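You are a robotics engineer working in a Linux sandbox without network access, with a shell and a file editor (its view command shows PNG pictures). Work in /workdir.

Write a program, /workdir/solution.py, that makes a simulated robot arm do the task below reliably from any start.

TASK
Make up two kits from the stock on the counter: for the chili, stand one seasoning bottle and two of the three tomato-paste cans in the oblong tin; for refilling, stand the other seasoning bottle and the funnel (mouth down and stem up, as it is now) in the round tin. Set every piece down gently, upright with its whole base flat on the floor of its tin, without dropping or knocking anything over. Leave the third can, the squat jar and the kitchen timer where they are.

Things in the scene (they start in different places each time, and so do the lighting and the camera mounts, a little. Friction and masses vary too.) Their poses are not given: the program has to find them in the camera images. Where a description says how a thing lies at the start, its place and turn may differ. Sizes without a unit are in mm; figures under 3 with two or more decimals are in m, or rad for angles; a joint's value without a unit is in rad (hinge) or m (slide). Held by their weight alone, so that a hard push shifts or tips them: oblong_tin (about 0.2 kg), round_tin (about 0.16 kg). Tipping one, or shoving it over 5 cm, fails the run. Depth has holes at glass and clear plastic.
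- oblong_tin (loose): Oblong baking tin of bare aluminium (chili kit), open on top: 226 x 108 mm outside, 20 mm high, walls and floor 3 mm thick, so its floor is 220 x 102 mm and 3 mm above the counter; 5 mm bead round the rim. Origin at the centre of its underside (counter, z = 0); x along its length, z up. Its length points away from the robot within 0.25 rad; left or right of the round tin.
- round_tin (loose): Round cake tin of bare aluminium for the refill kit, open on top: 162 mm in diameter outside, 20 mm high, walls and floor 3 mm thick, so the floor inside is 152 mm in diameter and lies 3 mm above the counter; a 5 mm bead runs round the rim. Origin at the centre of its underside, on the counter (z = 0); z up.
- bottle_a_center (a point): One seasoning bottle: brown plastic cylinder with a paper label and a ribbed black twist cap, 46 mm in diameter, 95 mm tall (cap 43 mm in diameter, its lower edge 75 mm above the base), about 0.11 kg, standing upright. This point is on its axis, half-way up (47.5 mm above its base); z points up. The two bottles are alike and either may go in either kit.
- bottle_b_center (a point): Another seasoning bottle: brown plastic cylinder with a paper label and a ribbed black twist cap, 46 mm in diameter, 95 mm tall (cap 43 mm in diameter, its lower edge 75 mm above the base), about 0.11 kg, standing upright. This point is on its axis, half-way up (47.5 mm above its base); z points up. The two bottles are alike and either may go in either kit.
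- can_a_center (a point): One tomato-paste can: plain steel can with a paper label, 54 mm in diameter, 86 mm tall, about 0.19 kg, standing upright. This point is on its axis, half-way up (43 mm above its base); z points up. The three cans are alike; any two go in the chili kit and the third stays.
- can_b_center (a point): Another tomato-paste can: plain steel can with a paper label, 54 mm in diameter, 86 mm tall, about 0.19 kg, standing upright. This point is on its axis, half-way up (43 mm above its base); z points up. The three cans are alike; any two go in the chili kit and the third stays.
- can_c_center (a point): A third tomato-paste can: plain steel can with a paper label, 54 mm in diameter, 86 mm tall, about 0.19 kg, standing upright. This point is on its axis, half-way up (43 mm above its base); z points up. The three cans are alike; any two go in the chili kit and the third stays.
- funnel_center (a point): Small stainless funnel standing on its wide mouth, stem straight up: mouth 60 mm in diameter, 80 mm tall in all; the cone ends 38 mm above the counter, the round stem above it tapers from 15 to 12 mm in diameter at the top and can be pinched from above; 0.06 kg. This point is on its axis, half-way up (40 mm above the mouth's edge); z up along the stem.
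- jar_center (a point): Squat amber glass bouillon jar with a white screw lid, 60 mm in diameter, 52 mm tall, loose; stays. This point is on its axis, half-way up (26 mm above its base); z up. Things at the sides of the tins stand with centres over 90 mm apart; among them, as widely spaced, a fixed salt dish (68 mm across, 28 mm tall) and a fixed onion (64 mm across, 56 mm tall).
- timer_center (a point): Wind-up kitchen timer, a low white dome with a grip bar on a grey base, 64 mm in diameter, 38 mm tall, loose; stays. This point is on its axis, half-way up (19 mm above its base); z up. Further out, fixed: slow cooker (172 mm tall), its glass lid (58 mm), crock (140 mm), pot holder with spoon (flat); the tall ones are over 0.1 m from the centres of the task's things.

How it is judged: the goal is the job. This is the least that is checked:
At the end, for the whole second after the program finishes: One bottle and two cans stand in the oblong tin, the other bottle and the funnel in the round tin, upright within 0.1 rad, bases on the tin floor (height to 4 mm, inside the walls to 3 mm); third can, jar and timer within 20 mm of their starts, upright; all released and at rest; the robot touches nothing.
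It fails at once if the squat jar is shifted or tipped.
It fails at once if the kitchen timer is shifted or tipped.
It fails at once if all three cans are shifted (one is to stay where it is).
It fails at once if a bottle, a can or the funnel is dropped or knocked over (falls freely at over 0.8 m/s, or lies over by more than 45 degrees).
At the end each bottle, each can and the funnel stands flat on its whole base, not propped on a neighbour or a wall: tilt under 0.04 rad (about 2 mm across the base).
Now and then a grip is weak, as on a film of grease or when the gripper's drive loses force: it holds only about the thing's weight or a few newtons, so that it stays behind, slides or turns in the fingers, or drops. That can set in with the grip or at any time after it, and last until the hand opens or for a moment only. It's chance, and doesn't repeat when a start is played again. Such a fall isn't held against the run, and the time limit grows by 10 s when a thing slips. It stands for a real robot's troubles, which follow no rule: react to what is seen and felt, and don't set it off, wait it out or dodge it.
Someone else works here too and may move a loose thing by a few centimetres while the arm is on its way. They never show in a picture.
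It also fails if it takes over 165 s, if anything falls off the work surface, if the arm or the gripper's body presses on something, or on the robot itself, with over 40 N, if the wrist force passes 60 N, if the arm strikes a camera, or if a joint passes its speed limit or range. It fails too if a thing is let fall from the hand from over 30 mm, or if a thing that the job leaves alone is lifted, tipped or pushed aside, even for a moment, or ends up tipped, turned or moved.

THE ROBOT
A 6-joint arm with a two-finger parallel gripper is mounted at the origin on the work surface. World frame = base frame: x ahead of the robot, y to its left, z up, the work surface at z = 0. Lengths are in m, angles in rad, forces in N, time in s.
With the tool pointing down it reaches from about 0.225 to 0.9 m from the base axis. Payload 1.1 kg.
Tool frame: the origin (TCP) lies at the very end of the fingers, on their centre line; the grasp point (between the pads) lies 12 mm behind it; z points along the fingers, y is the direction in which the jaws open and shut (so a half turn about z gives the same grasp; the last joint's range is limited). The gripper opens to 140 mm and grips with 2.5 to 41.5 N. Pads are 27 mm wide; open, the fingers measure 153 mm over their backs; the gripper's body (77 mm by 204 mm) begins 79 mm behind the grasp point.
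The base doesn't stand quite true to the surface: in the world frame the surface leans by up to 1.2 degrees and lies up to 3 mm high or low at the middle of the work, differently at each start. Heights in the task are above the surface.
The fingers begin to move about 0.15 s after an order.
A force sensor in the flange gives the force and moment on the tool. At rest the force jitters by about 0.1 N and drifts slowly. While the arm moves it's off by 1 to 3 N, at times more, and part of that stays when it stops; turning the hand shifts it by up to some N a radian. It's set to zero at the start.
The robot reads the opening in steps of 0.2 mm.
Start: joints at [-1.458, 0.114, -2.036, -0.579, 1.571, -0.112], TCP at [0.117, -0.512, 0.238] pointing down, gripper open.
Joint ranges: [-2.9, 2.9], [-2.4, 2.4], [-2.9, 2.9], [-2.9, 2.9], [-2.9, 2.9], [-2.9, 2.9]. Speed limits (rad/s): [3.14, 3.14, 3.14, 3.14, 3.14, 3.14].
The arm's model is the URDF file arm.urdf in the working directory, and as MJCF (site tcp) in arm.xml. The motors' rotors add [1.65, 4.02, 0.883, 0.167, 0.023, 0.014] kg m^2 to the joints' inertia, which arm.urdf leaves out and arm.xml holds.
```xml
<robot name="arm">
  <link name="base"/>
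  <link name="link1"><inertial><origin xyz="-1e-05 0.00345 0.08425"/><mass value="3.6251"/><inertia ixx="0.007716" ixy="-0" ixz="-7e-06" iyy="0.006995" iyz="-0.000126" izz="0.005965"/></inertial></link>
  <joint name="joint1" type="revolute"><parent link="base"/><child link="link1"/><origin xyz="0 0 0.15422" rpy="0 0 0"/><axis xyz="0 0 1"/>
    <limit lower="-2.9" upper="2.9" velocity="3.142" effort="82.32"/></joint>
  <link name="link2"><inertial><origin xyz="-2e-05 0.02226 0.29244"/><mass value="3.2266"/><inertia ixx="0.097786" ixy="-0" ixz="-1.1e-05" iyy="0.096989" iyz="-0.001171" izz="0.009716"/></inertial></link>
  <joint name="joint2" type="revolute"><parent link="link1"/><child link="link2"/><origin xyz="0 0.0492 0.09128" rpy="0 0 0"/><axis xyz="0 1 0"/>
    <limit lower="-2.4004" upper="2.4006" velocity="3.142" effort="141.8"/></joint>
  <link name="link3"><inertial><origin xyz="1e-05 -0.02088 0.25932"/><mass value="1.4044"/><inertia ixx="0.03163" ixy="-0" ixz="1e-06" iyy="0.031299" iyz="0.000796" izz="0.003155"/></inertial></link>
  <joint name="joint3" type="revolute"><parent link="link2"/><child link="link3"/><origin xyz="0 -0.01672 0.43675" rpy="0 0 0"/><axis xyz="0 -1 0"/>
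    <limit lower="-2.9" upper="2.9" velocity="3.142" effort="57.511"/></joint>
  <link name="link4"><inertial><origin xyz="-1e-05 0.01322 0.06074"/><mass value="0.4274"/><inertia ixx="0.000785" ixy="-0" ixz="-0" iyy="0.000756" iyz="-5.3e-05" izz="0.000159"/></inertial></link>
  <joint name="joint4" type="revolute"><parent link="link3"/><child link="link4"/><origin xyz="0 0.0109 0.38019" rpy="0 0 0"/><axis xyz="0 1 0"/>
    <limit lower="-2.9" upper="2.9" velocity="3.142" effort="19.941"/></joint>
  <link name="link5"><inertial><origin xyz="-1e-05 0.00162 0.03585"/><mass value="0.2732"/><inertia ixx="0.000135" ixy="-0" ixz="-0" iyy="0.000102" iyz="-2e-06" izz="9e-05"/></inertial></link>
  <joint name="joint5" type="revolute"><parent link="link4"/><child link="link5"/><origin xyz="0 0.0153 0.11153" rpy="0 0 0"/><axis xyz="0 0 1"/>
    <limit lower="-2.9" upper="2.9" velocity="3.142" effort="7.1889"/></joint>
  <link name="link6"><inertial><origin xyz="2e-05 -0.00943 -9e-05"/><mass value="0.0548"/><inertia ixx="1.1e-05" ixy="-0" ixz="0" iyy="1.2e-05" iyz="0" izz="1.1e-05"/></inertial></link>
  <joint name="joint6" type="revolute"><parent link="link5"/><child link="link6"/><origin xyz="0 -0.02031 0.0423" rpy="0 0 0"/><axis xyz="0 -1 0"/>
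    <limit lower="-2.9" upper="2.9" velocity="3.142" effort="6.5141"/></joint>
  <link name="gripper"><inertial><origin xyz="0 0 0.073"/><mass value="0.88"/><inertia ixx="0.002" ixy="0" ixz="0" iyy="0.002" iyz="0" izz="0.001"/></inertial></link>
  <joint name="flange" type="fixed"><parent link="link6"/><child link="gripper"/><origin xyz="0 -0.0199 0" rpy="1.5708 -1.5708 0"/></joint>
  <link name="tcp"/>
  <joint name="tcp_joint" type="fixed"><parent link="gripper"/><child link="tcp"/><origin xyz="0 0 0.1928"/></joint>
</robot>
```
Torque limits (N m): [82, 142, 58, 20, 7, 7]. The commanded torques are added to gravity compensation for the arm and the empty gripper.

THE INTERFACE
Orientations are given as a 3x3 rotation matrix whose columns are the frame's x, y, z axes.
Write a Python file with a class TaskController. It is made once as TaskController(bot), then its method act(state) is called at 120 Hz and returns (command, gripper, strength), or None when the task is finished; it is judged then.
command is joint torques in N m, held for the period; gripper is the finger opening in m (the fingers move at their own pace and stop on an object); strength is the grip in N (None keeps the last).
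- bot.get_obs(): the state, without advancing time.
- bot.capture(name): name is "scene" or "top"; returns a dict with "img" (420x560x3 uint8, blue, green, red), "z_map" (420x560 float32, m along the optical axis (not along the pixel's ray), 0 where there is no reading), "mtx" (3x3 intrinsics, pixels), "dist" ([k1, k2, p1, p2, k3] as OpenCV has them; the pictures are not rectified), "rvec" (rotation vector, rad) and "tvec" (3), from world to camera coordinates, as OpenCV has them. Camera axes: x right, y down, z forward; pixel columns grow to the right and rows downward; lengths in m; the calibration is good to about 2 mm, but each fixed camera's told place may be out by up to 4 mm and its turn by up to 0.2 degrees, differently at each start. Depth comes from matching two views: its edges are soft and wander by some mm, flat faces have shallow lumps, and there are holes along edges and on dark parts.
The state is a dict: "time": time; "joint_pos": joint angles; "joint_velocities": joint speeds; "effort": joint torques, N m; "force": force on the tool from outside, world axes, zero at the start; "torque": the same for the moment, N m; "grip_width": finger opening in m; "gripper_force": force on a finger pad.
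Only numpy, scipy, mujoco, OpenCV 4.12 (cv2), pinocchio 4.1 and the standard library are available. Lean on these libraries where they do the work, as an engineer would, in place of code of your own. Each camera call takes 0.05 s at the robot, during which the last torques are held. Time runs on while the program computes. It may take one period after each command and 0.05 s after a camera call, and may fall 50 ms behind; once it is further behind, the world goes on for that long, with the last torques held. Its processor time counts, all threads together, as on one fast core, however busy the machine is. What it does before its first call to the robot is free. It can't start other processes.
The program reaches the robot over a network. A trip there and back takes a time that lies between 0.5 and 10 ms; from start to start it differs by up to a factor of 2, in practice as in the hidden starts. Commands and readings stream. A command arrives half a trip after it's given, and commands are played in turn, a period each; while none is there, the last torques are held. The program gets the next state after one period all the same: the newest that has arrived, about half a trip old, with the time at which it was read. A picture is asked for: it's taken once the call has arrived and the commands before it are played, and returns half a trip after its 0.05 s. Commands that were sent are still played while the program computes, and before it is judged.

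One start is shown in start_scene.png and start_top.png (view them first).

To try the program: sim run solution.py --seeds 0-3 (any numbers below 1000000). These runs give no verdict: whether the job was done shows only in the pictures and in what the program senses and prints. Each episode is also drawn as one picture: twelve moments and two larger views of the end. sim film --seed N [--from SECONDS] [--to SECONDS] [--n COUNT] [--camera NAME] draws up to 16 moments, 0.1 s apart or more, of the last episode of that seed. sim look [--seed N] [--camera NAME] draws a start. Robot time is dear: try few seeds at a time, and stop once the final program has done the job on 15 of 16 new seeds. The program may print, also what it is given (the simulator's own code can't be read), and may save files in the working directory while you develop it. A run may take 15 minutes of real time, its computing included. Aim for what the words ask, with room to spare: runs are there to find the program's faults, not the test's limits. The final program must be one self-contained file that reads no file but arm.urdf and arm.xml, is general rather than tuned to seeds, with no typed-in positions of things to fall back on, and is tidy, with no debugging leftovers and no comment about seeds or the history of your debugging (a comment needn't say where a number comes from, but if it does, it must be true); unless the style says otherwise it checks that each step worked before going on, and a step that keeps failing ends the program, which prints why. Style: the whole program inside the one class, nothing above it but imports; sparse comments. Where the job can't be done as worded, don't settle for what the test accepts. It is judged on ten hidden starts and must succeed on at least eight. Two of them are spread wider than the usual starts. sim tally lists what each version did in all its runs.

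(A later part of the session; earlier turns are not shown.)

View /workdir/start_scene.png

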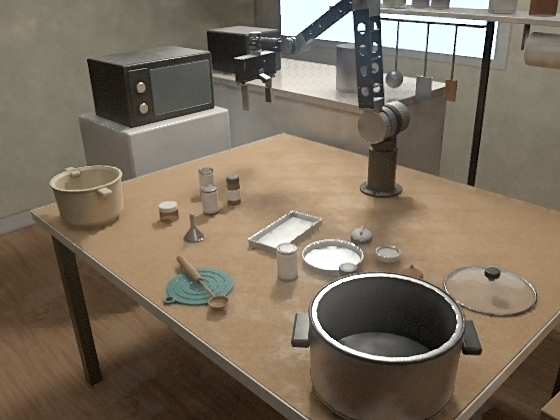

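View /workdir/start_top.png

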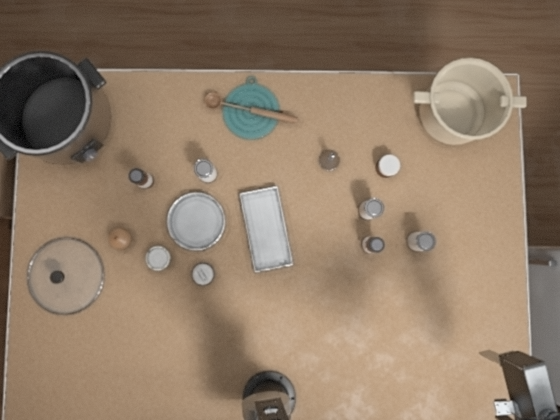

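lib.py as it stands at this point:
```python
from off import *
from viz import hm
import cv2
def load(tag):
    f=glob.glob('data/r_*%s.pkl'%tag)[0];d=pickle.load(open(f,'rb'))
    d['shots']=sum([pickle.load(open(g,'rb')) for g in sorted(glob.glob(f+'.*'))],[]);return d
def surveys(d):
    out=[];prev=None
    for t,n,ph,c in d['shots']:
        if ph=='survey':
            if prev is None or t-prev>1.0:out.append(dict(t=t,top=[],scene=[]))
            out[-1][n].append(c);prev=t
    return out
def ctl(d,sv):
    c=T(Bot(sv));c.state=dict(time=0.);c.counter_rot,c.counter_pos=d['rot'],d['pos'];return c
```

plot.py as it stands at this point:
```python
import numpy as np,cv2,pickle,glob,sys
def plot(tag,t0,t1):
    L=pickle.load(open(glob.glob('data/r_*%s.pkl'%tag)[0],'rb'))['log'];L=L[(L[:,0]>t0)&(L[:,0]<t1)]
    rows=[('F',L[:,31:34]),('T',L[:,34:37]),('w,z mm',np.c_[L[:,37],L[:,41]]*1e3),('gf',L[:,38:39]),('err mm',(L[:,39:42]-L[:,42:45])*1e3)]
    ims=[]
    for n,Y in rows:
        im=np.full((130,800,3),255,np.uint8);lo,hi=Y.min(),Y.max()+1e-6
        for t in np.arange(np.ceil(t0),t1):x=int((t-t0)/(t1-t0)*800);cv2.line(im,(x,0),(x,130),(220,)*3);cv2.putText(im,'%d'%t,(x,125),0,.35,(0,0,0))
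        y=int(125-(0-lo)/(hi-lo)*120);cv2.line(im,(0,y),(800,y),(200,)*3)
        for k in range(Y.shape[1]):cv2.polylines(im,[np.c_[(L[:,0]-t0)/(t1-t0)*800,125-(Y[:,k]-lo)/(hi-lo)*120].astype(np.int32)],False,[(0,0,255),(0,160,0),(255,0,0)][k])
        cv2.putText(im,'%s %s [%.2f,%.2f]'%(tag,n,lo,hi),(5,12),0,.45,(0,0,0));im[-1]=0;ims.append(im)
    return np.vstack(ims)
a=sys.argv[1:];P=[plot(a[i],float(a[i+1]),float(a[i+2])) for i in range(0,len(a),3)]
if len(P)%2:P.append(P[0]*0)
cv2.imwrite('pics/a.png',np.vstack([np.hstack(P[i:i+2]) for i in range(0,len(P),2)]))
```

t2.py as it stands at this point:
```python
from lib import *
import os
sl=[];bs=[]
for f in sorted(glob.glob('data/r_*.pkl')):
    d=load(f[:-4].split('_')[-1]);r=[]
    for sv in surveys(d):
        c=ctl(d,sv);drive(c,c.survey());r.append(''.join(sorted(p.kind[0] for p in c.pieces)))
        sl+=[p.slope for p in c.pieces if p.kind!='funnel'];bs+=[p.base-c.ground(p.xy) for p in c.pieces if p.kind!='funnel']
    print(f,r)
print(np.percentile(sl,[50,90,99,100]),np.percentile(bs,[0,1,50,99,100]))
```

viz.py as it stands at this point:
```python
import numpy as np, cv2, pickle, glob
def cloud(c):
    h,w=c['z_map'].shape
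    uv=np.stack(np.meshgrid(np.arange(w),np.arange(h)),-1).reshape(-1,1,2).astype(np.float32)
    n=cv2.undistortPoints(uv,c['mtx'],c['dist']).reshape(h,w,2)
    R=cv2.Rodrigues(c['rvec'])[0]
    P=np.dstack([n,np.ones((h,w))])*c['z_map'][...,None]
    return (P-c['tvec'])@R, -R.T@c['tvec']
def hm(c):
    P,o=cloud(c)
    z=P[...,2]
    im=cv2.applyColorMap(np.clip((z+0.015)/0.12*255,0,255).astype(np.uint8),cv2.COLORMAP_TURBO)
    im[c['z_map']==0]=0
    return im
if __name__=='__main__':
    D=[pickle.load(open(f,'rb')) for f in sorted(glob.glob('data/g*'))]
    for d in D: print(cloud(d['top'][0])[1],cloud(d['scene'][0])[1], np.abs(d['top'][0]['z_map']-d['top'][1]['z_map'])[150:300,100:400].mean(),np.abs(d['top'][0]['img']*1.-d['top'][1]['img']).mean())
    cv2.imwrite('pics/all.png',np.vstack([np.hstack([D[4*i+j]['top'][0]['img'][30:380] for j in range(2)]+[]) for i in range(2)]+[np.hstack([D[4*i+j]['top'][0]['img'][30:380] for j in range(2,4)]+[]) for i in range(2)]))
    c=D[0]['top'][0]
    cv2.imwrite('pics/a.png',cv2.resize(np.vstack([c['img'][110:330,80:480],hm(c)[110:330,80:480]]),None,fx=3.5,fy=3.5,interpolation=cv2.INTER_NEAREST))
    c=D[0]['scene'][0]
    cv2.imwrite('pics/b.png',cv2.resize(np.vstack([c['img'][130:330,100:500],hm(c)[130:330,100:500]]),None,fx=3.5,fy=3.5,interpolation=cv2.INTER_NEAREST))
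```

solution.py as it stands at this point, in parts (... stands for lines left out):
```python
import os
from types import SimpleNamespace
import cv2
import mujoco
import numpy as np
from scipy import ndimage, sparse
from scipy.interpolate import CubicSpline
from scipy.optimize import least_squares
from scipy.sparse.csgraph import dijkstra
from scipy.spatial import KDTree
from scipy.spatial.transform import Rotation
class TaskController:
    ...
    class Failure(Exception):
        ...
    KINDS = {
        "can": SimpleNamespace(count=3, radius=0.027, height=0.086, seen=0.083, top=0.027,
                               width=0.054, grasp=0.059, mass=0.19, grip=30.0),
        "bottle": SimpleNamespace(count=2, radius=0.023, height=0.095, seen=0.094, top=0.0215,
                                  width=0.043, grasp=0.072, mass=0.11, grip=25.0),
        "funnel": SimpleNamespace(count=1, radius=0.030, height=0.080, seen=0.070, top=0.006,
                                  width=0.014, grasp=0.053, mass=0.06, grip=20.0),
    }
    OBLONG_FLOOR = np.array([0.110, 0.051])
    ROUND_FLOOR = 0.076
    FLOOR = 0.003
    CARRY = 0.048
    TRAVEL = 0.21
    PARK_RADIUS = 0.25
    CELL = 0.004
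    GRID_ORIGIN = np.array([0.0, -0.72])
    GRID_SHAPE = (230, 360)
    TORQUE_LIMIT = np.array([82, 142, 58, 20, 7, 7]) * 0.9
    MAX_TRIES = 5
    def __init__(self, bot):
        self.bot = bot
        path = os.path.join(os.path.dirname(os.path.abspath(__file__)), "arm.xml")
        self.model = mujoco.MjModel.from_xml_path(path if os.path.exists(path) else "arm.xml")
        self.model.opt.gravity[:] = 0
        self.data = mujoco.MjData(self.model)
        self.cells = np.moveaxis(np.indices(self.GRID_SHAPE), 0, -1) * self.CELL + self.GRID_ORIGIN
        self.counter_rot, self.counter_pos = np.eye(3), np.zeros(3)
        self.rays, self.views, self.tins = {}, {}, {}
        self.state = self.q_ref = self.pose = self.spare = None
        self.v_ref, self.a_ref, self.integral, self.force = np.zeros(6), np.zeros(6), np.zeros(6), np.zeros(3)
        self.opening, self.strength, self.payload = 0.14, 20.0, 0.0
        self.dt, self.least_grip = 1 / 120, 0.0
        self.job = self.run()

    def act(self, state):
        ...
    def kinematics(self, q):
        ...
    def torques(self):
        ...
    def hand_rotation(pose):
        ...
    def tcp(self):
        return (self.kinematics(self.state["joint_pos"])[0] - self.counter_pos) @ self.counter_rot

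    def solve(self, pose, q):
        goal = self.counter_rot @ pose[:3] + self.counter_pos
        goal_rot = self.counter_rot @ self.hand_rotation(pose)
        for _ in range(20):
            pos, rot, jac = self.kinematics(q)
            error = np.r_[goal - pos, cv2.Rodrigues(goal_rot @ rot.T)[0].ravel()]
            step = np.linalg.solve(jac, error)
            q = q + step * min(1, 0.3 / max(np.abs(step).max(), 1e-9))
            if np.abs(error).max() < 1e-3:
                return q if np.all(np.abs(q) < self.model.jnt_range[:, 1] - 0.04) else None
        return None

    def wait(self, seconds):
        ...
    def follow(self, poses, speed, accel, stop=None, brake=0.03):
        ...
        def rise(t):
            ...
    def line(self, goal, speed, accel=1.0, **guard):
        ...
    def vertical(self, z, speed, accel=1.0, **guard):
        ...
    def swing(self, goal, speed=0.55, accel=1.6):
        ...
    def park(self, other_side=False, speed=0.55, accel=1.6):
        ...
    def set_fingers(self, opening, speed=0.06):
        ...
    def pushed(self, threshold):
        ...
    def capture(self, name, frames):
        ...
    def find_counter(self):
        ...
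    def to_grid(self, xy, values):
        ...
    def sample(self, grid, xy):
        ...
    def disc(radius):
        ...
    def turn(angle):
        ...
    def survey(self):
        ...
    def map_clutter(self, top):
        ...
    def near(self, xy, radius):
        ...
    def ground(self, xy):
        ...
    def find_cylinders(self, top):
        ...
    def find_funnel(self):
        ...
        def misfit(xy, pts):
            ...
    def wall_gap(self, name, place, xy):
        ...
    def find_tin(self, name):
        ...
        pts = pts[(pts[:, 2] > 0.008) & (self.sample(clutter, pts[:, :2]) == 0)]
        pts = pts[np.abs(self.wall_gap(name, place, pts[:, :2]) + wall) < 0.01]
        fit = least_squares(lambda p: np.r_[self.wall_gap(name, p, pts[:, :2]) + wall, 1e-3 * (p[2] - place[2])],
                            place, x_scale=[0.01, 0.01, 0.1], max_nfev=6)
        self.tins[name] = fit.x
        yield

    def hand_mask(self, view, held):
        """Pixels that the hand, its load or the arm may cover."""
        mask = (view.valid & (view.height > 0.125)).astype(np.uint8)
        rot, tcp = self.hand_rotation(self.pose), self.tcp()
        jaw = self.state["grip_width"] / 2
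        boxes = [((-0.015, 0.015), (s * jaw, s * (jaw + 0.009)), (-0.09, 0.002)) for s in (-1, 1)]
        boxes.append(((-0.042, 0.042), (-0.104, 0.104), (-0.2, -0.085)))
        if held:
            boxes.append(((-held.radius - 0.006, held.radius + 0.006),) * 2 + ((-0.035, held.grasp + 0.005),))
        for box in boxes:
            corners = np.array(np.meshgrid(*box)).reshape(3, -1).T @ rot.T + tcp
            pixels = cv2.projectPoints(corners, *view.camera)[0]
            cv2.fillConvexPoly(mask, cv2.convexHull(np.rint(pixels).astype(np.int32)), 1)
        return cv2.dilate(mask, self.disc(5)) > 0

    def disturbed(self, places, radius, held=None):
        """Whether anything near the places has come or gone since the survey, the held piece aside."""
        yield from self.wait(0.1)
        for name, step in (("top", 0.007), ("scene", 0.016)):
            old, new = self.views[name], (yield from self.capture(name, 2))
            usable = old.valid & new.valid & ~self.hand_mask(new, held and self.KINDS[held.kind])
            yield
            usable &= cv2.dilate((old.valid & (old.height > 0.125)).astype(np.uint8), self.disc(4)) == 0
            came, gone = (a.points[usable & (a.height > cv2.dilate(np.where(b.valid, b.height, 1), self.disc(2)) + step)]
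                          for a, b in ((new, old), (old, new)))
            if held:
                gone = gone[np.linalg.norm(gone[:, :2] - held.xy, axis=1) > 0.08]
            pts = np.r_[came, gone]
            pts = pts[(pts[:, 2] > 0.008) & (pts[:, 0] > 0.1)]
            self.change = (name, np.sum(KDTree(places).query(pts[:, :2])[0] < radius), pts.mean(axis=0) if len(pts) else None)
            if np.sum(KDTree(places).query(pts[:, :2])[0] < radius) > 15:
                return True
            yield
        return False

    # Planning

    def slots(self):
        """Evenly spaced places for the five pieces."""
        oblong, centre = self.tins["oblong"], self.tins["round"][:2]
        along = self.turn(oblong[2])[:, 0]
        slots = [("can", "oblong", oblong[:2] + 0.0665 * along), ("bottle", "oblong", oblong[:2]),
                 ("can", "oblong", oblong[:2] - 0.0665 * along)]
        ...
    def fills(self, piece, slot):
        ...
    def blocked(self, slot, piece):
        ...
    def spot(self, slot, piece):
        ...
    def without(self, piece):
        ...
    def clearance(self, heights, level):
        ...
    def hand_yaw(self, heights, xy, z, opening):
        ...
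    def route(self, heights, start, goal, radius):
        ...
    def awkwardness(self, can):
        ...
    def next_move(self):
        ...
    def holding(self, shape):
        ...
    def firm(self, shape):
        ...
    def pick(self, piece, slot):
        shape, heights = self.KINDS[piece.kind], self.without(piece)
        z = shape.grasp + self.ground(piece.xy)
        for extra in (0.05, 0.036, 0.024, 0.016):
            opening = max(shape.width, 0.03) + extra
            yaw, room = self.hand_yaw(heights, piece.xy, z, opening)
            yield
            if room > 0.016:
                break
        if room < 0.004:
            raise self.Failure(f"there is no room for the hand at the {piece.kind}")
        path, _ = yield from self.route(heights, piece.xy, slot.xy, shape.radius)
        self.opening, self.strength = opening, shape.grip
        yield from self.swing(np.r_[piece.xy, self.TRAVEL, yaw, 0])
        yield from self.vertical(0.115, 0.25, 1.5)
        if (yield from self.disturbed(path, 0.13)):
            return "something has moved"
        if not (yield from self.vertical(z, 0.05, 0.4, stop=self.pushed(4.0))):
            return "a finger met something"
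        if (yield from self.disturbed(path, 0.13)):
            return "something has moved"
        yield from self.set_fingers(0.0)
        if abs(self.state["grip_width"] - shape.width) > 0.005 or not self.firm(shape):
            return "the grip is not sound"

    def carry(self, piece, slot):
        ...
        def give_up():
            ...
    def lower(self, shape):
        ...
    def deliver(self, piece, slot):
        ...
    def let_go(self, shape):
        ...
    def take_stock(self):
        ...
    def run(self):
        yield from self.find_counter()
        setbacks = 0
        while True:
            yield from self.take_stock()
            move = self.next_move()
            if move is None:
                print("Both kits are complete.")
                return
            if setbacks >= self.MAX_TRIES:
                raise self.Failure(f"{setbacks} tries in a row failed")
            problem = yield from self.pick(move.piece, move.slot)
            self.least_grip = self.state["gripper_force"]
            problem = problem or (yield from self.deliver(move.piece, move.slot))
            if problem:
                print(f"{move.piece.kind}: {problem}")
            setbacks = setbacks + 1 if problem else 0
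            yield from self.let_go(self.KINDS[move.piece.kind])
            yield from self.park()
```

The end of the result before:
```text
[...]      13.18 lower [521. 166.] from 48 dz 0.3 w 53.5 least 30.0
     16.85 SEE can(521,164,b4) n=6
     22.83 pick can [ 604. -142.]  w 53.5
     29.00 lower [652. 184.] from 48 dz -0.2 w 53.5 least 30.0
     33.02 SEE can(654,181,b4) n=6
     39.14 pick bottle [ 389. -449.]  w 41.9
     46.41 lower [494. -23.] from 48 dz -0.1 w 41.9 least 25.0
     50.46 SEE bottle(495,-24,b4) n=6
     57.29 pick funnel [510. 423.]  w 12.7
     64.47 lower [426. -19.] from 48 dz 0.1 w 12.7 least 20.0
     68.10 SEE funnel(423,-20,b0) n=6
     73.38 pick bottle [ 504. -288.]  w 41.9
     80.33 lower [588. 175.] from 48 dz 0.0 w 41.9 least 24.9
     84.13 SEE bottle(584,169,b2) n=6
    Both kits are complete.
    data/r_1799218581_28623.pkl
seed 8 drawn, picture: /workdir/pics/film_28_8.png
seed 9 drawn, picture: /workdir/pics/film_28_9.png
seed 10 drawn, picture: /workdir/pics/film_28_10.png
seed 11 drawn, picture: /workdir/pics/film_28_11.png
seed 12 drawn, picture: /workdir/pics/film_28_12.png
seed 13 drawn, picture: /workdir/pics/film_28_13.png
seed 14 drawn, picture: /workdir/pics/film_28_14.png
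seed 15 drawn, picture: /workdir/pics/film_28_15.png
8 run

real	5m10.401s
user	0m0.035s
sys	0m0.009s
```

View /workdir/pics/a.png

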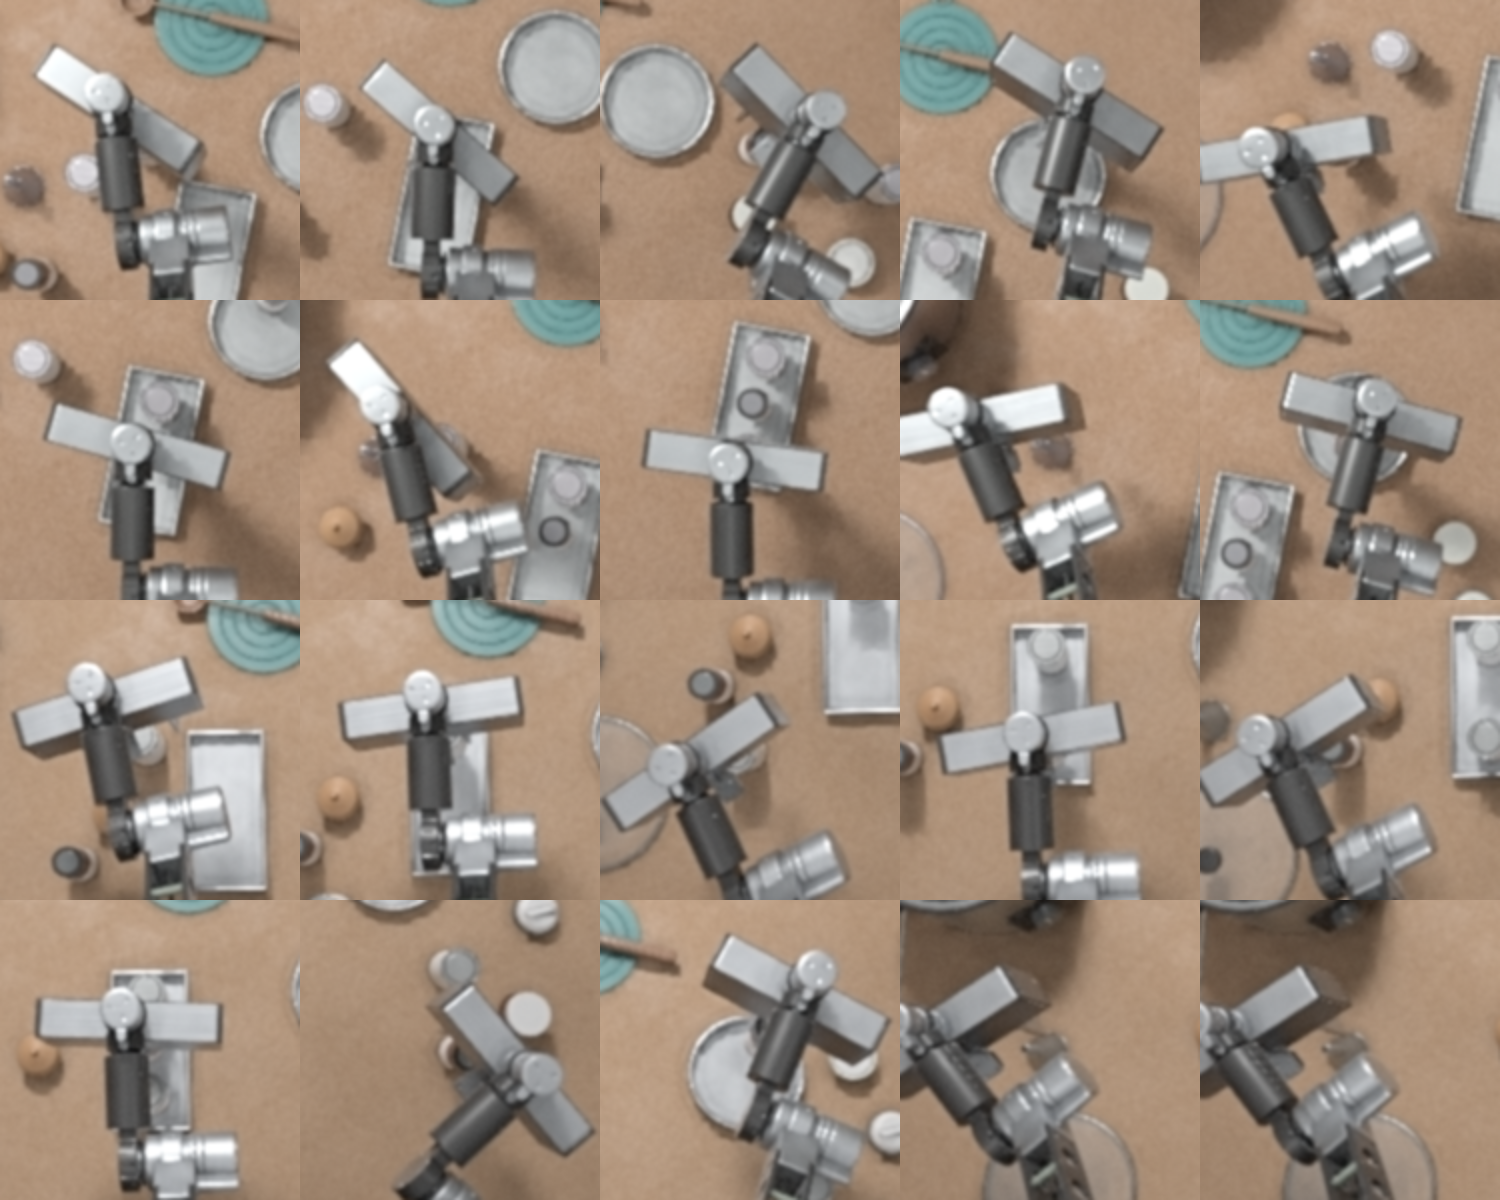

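```bash
cd /workdir; cat > t4.py <<'E'
from lib import *
from types import SimpleNamespace as NS
ims=[]
def checks(d):
    out=[];prev=None
    for t,n,ph,c in d['shots']:
        if ph=='check':
            if prev is None or t-prev>.5:out.append(dict(t=t,top=[],scene=[]))
            out[-1][n].append(c);prev=t
    return out
if __name__=='__main__':
  for f in sorted(glob.glob('data/r_*.pkl')):
    d=load(f[:-4].split('_')[-1]);L=d['log'];S=surveys(d);res=[];vis=[]
    cs=[]
    for sv in S:
        c=ctl(d,sv);drive(c,c.survey());cs.append(c)
    for ch in checks(d):
        k=max(i for i,sv in enumerate(S) if sv['t']<ch['t']);c=cs[k];r=L[np.searchsorted(L[:,0],ch['t'])]
        c.pose=r[42:47];c.state=dict(time=0,joint_pos=r[1:7],grip_width=r[37]);c.bot=Bot(ch)
        if r[38]<1:
            n=[]
            for nm in('top','scene'):
                if not ch[nm]:continue
                v=drive(c,c.capture(nm,2));o=c.views[nm];u=o.valid&v.valid&~c.hand_mask(v,None)
                n.append(int((u&(o.height>.015)&(np.linalg.norm(o.points[...,:2]-c.pose[:2],axis=-1)<.034)).sum()))
            vis.append(n);pk=c.pose.copy()
        else:
            if k+1<len(cs) and len(cs[k+1].pieces)==6:
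                p=min(cs[k+1].pieces,key=lambda p:np.linalg.norm(p.xy-c.pose[:2]));res.append((pk[3],c.pose[3],p.xy-c.pose[:2]))
            else:
                v=drive(c,c.capture('top',2));o=c.views['top'];m=c.hand_mask(v,c.KINDS['bottle'])
                h=cv2.applyColorMap(np.clip(v.height/.1*255,0,255).astype(np.uint8),cv2.COLORMAP_TURBO);h[~v.valid]=0;h[m]=h[m]//2+60
                ims.append(cv2.resize(np.hstack([v.image[100:380,180:440],h[100:380,180:440]]),None,fx=2.5,fy=2.5,interpolation=0))
    u=lambda a:np.array([np.cos(a),np.sin(a)])
    A=np.vstack([np.eye(2)-np.outer(u(b),u(a)) for a,b,_ in res]);y=np.concatenate([r for *_,r in res])*1e3
    b=np.linalg.lstsq(A,y,rcond=None)[0];print(f,'b',b.round(1),'rms',y.std().round(1),'->',(A@b-y).std().round(1),'dyaw',[round(b-a,1) for a,b,_ in res]);print('   ',vis)
  cv2.imwrite('pics/b.png',np.vstack(ims))
E
OMP_NUM_THREADS=1 python t4.py | sed 's/np.float64//g'; python plot.py 28478 48 52 28478 57 61 10677 50 53 28358 55 64
```

View /workdir/pics/a.png

View /workdir/pics/b.png

```text
data/r_1799218428_10674.pkl b [-5.7 -3.4] rms 1.9 -> 1.5 dyaw [(-0.3), (0.3), (0.4), (-1.3), (-0.2)]
    [[0, 350], [0, 338], [0, 171], [0, 113], [16], [0, 267], [0, 255], [97, 210], [1, 68], [0, 238], [0, 204]]
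data/r_1799218444_10676.pkl b [-4.2  1.5] rms 2.2 -> 1.9 dyaw [(-0.2), (-0.0), (1.2), (-0.4), (0.1)]
    [[1, 434], [0, 438], [0, 427], [0, 396], [0, 174], [0, 56], [0, 231], [0, 220], [0, 13], [0, 2]]
data/r_1799218446_10679.pkl b [4.1 3.2] rms 2.7 -> 2.0 dyaw [(1.0), (-0.2), (0.3), (-1.4), (1.7)]
    [[0, 289], [0, 132], [101, 81], [10, 83], [0, 134], [0, 35], [152, 302], [55, 107], [37, 282], [0, 193]]
data/r_1799218449_10677.pkl b [-3.8  0.7] rms 2.4 -> 2.2 dyaw [(0.1), (-0.2), (0.3), (0.4), (0.3)]
    [[12, 222], [0, 51], [58, 184], [2, 197], [0, 170], [0, 39], [0, 391], [0, 313], [0, 364], [0, 193], [0, 98], [0, 80]]
data/r_1799218562_26519.pkl b [-1.2  5.3] rms 3.3 -> 1.7 dyaw [(0.2), (-0.3), (0.6), (-0.1), (1.8)]
    [[0, 249], [0, 93], [0, 244], [0, 11], [67, 244], [0, 180], [0, 89], [0, 89], [274, 197], [115, 186]]
data/r_1799218579_28358.pkl b [4.9 4.2] rms 3.7 -> 2.3 dyaw [(-0.2), (1.2), (-0.7), (-1.9), (0.7)]
    [[40, 142], [0, 120], [40, 332], [0, 233], [32, 33], [0, 24], [88, 344], [11, 216], [0, 236], [0, 26]]
data/r_1799218581_28623.pkl b [ 0.6 -0.4] rms 2.5 -> 2.4 dyaw [(-0.3), (0.5), (0.8), (-1.7), (-0.2)]
    [[0, 502], [0, 496], [0, 304], [0, 147], [167, 118], [57, 120], [150, 9], [22, 0], [0, 260], [0, 241]]
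data/r_1799218606_28478.pkl b [3.1 3.7] rms 1.9 -> 1.7 dyaw [(-0.4), (0.4), (0.2), (0.7), (0.1)]
    [[0, 290], [0, 295], [0, 424], [0, 291], [0, 543], [0, 532], [72, 207], [0, 165], [0, 203], [0, 147], [0, 196], [0, 144], [0, 53], [0, 28]]
```

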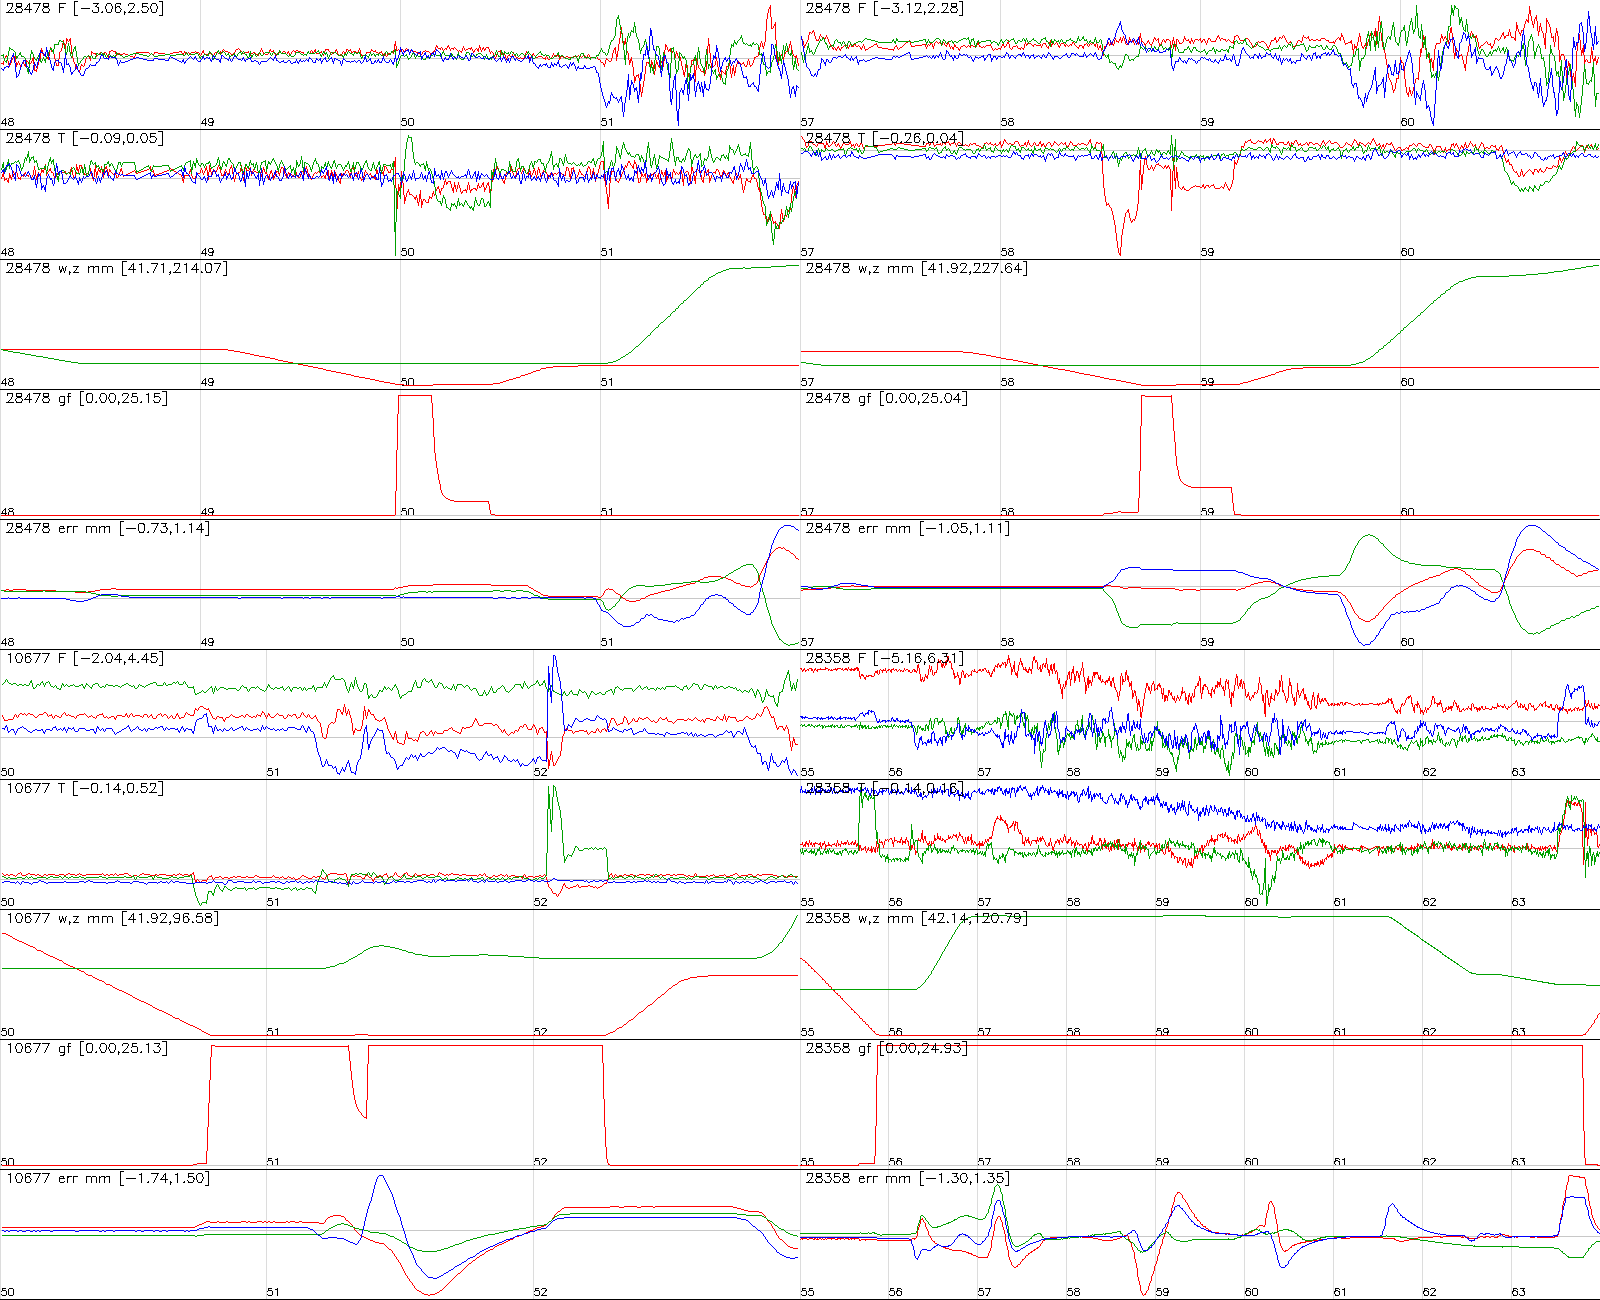

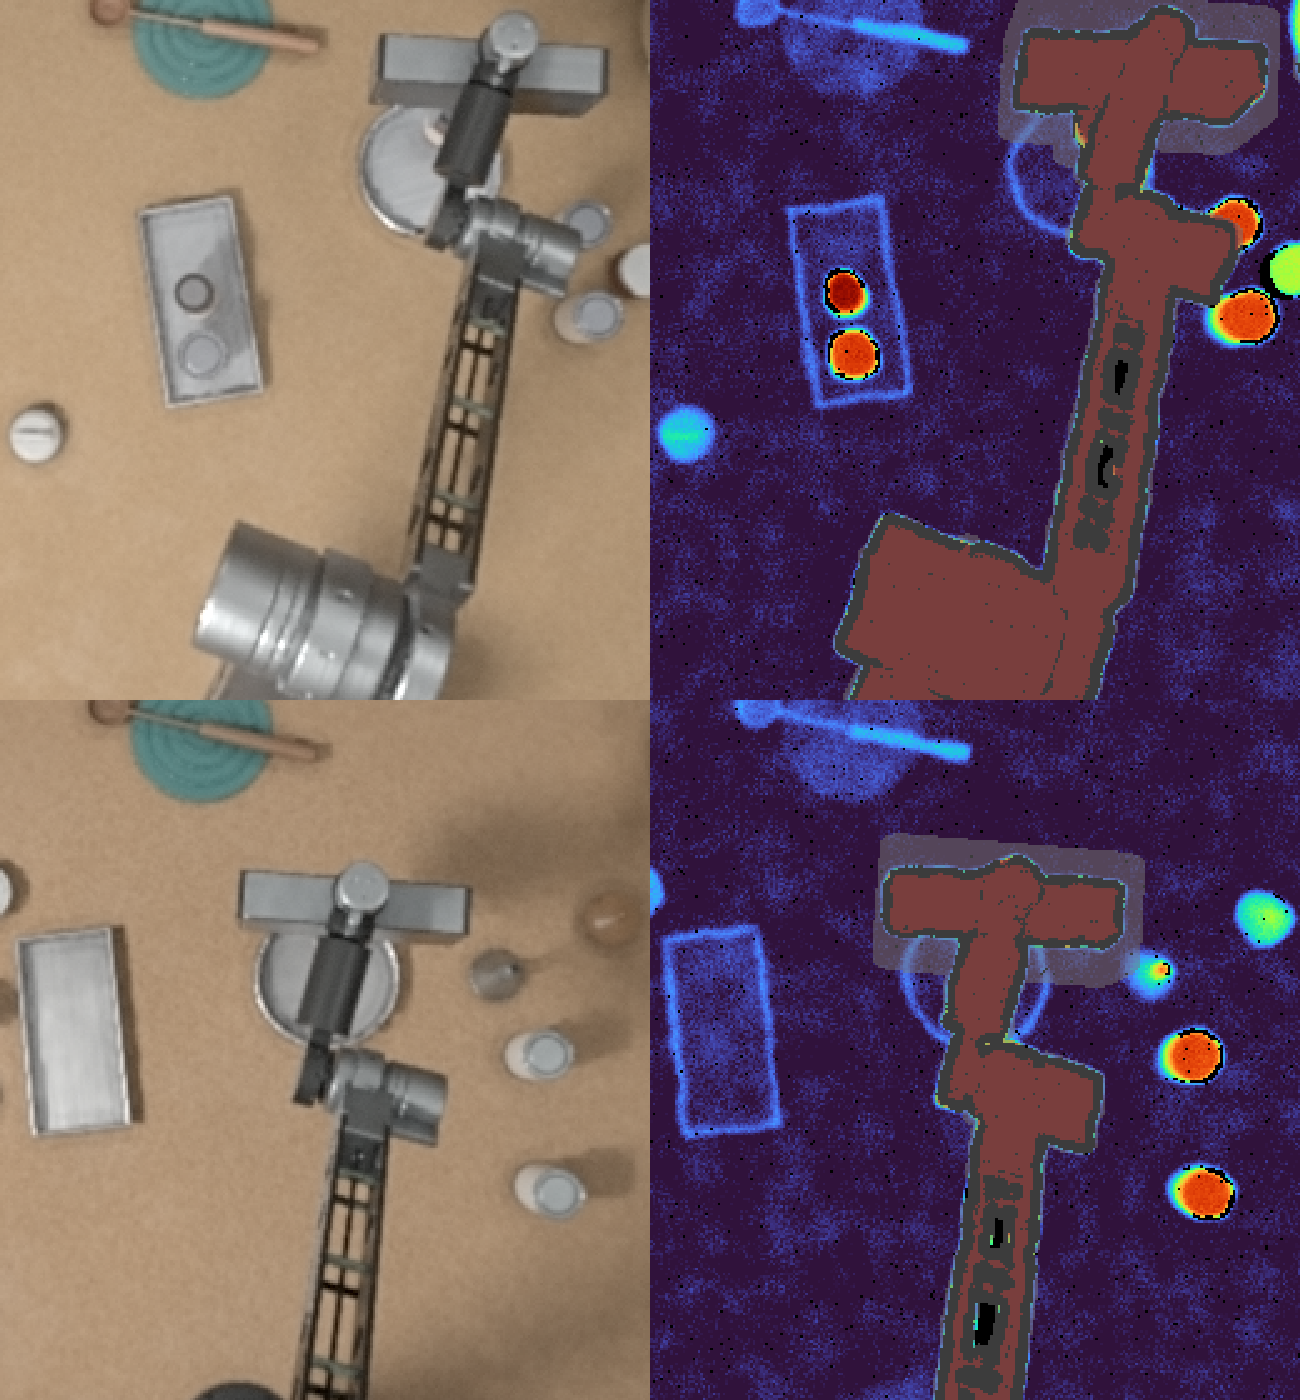

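```bash
cd /workdir; python - <<'E'
s=open('solution.py').read()
def cut(a,b,new):
    global s
    i=s.index(a);j=s.index(b,i) if b else len(s)
    s=s[:i]+new+s[j:]
def rep(a,b):
    global s
    assert s.count(a)==1,a
    s=s.replace(a,b)
cut("    def hand_mask(","    def disturbed(",'''    def tall_mask(self, view):
        """Pixels on the arm or other tall things, with their soft and missing edges."""
        tall = (view.valid & (view.height > 0.125)).astype(np.uint8)
        tall |= cv2.dilate(tall, self.disc(7)) & ~view.valid
        return cv2.dilate(tall, self.disc(3)) > 0

    def hand_mask(self, view, held):
        """Pixels that the fingers or their load may cover."""
        mask = np.zeros(view.valid.shape, np.uint8)
        rot, tcp = self.hand_rotation(self.pose), self.tcp()
        jaw = self.state["grip_width"] / 2
        boxes = [((-0.015, 0.015), (s * jaw, s * (jaw + 0.009)), (-0.1, 0.002)) for s in (-1, 1)]
        if held:
            shape = self.KINDS[held.kind]
            side = (-shape.radius - 0.006, shape.radius + 0.006)
            boxes.append((side, side, (-0.035, shape.grasp + 0.025)))
        for box in boxes:
            corners = np.array(np.meshgrid(*box)).reshape(3, -1).T @ rot.T + tcp
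            pixels = cv2.projectPoints(corners, *view.camera)[0]
            cv2.fillConvexPoly(mask, cv2.convexHull(np.rint(pixels).astype(np.int32)), 1)
        return cv2.dilate(mask, self.disc(5)) > 0

''')
rep('''~self.hand_mask(new, held and self.KINDS[held.kind])
            yield
            usable &= cv2.dilate((old.valid & (old.height > 0.125)).astype(np.uint8), self.disc(4)) == 0
''','''~(self.hand_mask(new, held) | self.tall_mask(new) | self.tall_mask(old))
            yield
''')
rep('''        return (self.kinematics(self.state["joint_pos"])[0] - self.counter_pos) @ self.counter_rot''',
'''        return (self.kinematics(self.state["joint_pos"])[0] - self.counter_pos) @ self.counter_rot + np.r_[self.bias, 0]''')
rep("self.counter_rot @ pose[:3] + self.counter_pos","self.counter_rot @ (pose[:3] - np.r_[self.bias, 0]) + self.counter_pos")
rep("        self.rays, self.views","        self.bias, self.bias_cov = np.zeros(2), np.eye(2) * 0.004 ** 2\n        self.rays, self.views")
rep("    # Planning\n",'''    def learn_bias(self, pick_yaw, placed):
        """Estimate the top camera's offset from where it sees a piece that was just set down.

        The jaws centre a piece across the pads, but along them it keeps the offset it was picked with.
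        """
        miss = min((p.xy - placed[:2] for p in self.pieces), key=np.linalg.norm)
        if np.linalg.norm(miss) < 0.018:
            model = np.eye(2) - np.outer(self.turn(placed[3])[:, 0], self.turn(pick_yaw)[:, 0])
            gain = self.bias_cov @ model.T @ np.linalg.inv(model @ self.bias_cov @ model.T + np.eye(2) * 0.0025 ** 2)
            self.bias, self.bias_cov = self.bias + gain @ miss, self.bias_cov - gain @ model @ self.bias_cov
            self.pose[:2] += gain @ miss

    # Planning
''')
rep('''        setbacks = 0
        while True:
            yield from self.take_stock()
''','''        yield from self.take_stock()
        setbacks = 0
        while True:
''')
rep('''            self.least_grip = self.state["gripper_force"]
''','''            self.least_grip, pick_yaw = self.state["gripper_force"], self.pose[3]
''')
rep('''            yield from self.let_go(self.KINDS[move.piece.kind])
            yield from self.park()
''','''            placed = self.pose.copy()
            yield from self.let_go(self.KINDS[move.piece.kind])
            yield from self.park()
            yield from self.take_stock()
            if not problem:
                self.learn_bias(pick_yaw, placed)
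''')
rep('''abs(self.state["grip_width"] - shape.width) > 0.005 or''','''abs(self.state["grip_width"] - shape.width) > 0.0045 or''')
open('solution.py','w').write(s)
E
cat > t5.py <<'E'
from t4 import *
import os
rng=np.random.default_rng(0)
for f in sorted(glob.glob('data/r_*.pkl')):
    d=load(f[:-4].split('_')[-1]);L=d['log'];S=surveys(d);out=[];cs=[];vis=[]
    for sv in S:
        c=ctl(d,sv);drive(c,c.survey());cs.append(c)
    for ch in checks(d):
        k=max(i for i,sv in enumerate(S) if sv['t']<ch['t']);c=cs[k];r=L[np.searchsorted(L[:,0],ch['t'])]
        c.pose=r[42:47];c.state=dict(time=0,joint_pos=r[1:7],grip_width=r[37])
        if not ch['scene']:ch['scene']=S[k]['scene']
        c.bot=Bot(ch);held=None
        if r[38]<1:
            p=min(c.pieces,key=lambda p:np.linalg.norm(p.xy-c.pose[:2]));pl=np.linspace(p.xy,c.tins['oblong'][:2],20);rad=.13
            n=0
            for nm in('top','scene'):
                v=drive(c,c.capture(nm,2));o=c.views[nm];u=o.valid&v.valid&~(c.hand_mask(v,None)|c.tall_mask(v)|c.tall_mask(o))
                n+=int((u&(o.height>.015)&(np.linalg.norm(o.points[...,:2]-c.pose[:2],axis=-1)<.034)).sum())
            vis.append(n)
        else: held=p;pl=[min(c.tins.values(),key=lambda t:np.linalg.norm(t[:2]-c.pose[:2]))[:2]];rad=.16
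        g=c.disturbed(pl,rad,held);seen={}
        try:
            while 1:
                next(g);c.state['time']+=.01
                if hasattr(c,'change'):seen[c.change[0]]=int(c.change[1])
        except StopIteration:seen[c.change[0]]=int(c.change[1])
        del c.change
        out.append('%d/%s'%(seen['top'],seen.get('scene','-')))
    print(f[-9:],*out,'\n   ',vis)
E
OMP_NUM_THREADS=1 python t5.py
python mk.py; cat dev.py - > exp.py <<'E'

_C=TaskController
class TaskController(_C):
    n=0
    def act(s,st):
        r=super().act(st)
        if r and s.n==1 and hasattr(s,'t0') and 1.6<st['time']-s.t0<5:return r[0],r[1],2.5
        return r
    def deliver(s,p,slot):
        s.n+=1;s.t0=s.state['time']
        if s.n!=2:return (yield from super().deliver(p,slot))
        sh=s.KINDS[p.kind];t=s.tins['oblong']
        yield from s.vertical(sh.grasp+.11,.1,.5)
        g=t[:2]+s.turn(t[2])@[0,.053-.004]
        yield from s.line(np.r_[g,s.pose[2:]],.15,.5)
        yield from s.vertical(sh.grasp+.023,.05,.5)
        return 'rehearsed drop on the rim'
E
time sim run exp.py --seeds 11
```

```text
10674.pkl 0/0 0/0 0/0 0/0 0/0 0/0 71/- 0/0 0/0 0/0 0/0 0/0 0/0 0/0 0/0 0/0 
    [355, 340, 156, 96, 264, 267, 255, 319, 94, 274, 215]
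10676.pkl 0/0 0/0 0/0 0/0 0/0 0/0 0/0 0/0 0/0 0/0 0/0 0/0 0/0 0/0 0/0 0/0 
    [466, 448, 427, 398, 236, 80, 231, 220, 4, 0]
10679.pkl 0/0 0/0 0/0 0/0 0/0 0/2 0/0 0/0 0/0 0/0 0/0 0/0 0/0 0/0 0/0 0/0 
    [308, 132, 286, 153, 180, 50, 432, 184, 319, 193]
10677.pkl 0/0 0/0 0/0 0/0 0/0 0/2 0/0 0/0 0/0 0/0 0/0 0/0 0/0 0/0 0/0 0/0 0/0 
    [298, 74, 282, 219, 204, 54, 391, 314, 358, 192, 99, 82]
26519.pkl 0/0 0/0 0/0 0/0 0/0 0/0 0/0 0/0 0/0 0/0 0/0 0/0 1/0 0/0 0/0 
    [249, 93, 295, 41, 314, 180, 89, 89, 471, 329]
28358.pkl 0/0 0/0 0/4 0/0 0/0 0/0 0/0 0/0 0/0 0/0 0/0 0/0 0/0 0/0 0/0 
    [247, 209, 393, 244, 116, 70, 448, 248, 279, 44]
28623.pkl 0/0 0/0 0/0 0/0 0/0 0/0 0/0 0/0 0/0 0/0 0/0 0/0 0/0 0/0 0/0 
    [475, 464, 303, 146, 277, 208, 158, 46, 260, 241]
28478.pkl 0/0 0/0 0/0 0/0 0/0 0/0 0/0 0/0 0/0 0/0 0/0 0/0 0/0 0/0 0/0 0/0 0/0 0/0 0/0 
    [290, 295, 384, 257, 553, 534, 300, 181, 233, 174, 209, 163, 53, 28]
seed 11: ran (34.7 s)
  peaks (forces smoothed over 0.04 s; joint_speed as a share of its limit): {'wrist_N': 3.82, 'joint_speed': 0.59}
  printed:
      1.10 SEE can(674,-206,b0) bottle(597,352,b-0) can(487,378,b2) can(476,-370,b2) bottle(445,232,b-0) funnel(376,-388,b0) oblong[ 0.509 -0.146  0.103] round[0.596 0.205 0.   ] n=6
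      7.09 pick can [ 674. -206.]  w 53.5
     10.11 lower [ 582. -146.] from 48 dz 8.6 w 54.0 least 1.7
    can: the grip weakened
     13.86 SEE can(585,-145,b4) n=6
     19.86 pick bottle [596. 351.]  w 41.9
    bottle: rehearsed drop on the rim
     30.23 SEE n=5
     31.08 SEE n=5
     33.40 SEE n=5
    Stopped: not every piece is seen standing: {'can': 3, 'bottle': 1, 'funnel': 1}
    data/r_1799218840_16765.pkl
seed 11 drawn, picture: /workdir/pics/film_29_11.png
1 run

real	1m4.951s
user	0m0.029s
sys	0m0.016s
```

View /workdir/pics/film_29_11.png

```bash
cd /workdir; cat > t6.py <<'E'
from lib import *
d=load(sys.argv[1]);sv=surveys(d)[int(sys.argv[2])];c=ctl(d,sv);drive(c,c.survey());v=c.views['top']
h=cv2.applyColorMap(np.clip(v.height/.1*255,0,255).astype(np.uint8),cv2.COLORMAP_TURBO);h[~v.valid]=0
cv2.imwrite('pics/a.png',cv2.resize(np.hstack([v.image[130:300,230:400],h[130:300,230:400]]),None,fx=4,fy=4,interpolation=0))
E
python t6.py 16765 2
```

View /workdir/pics/a.png

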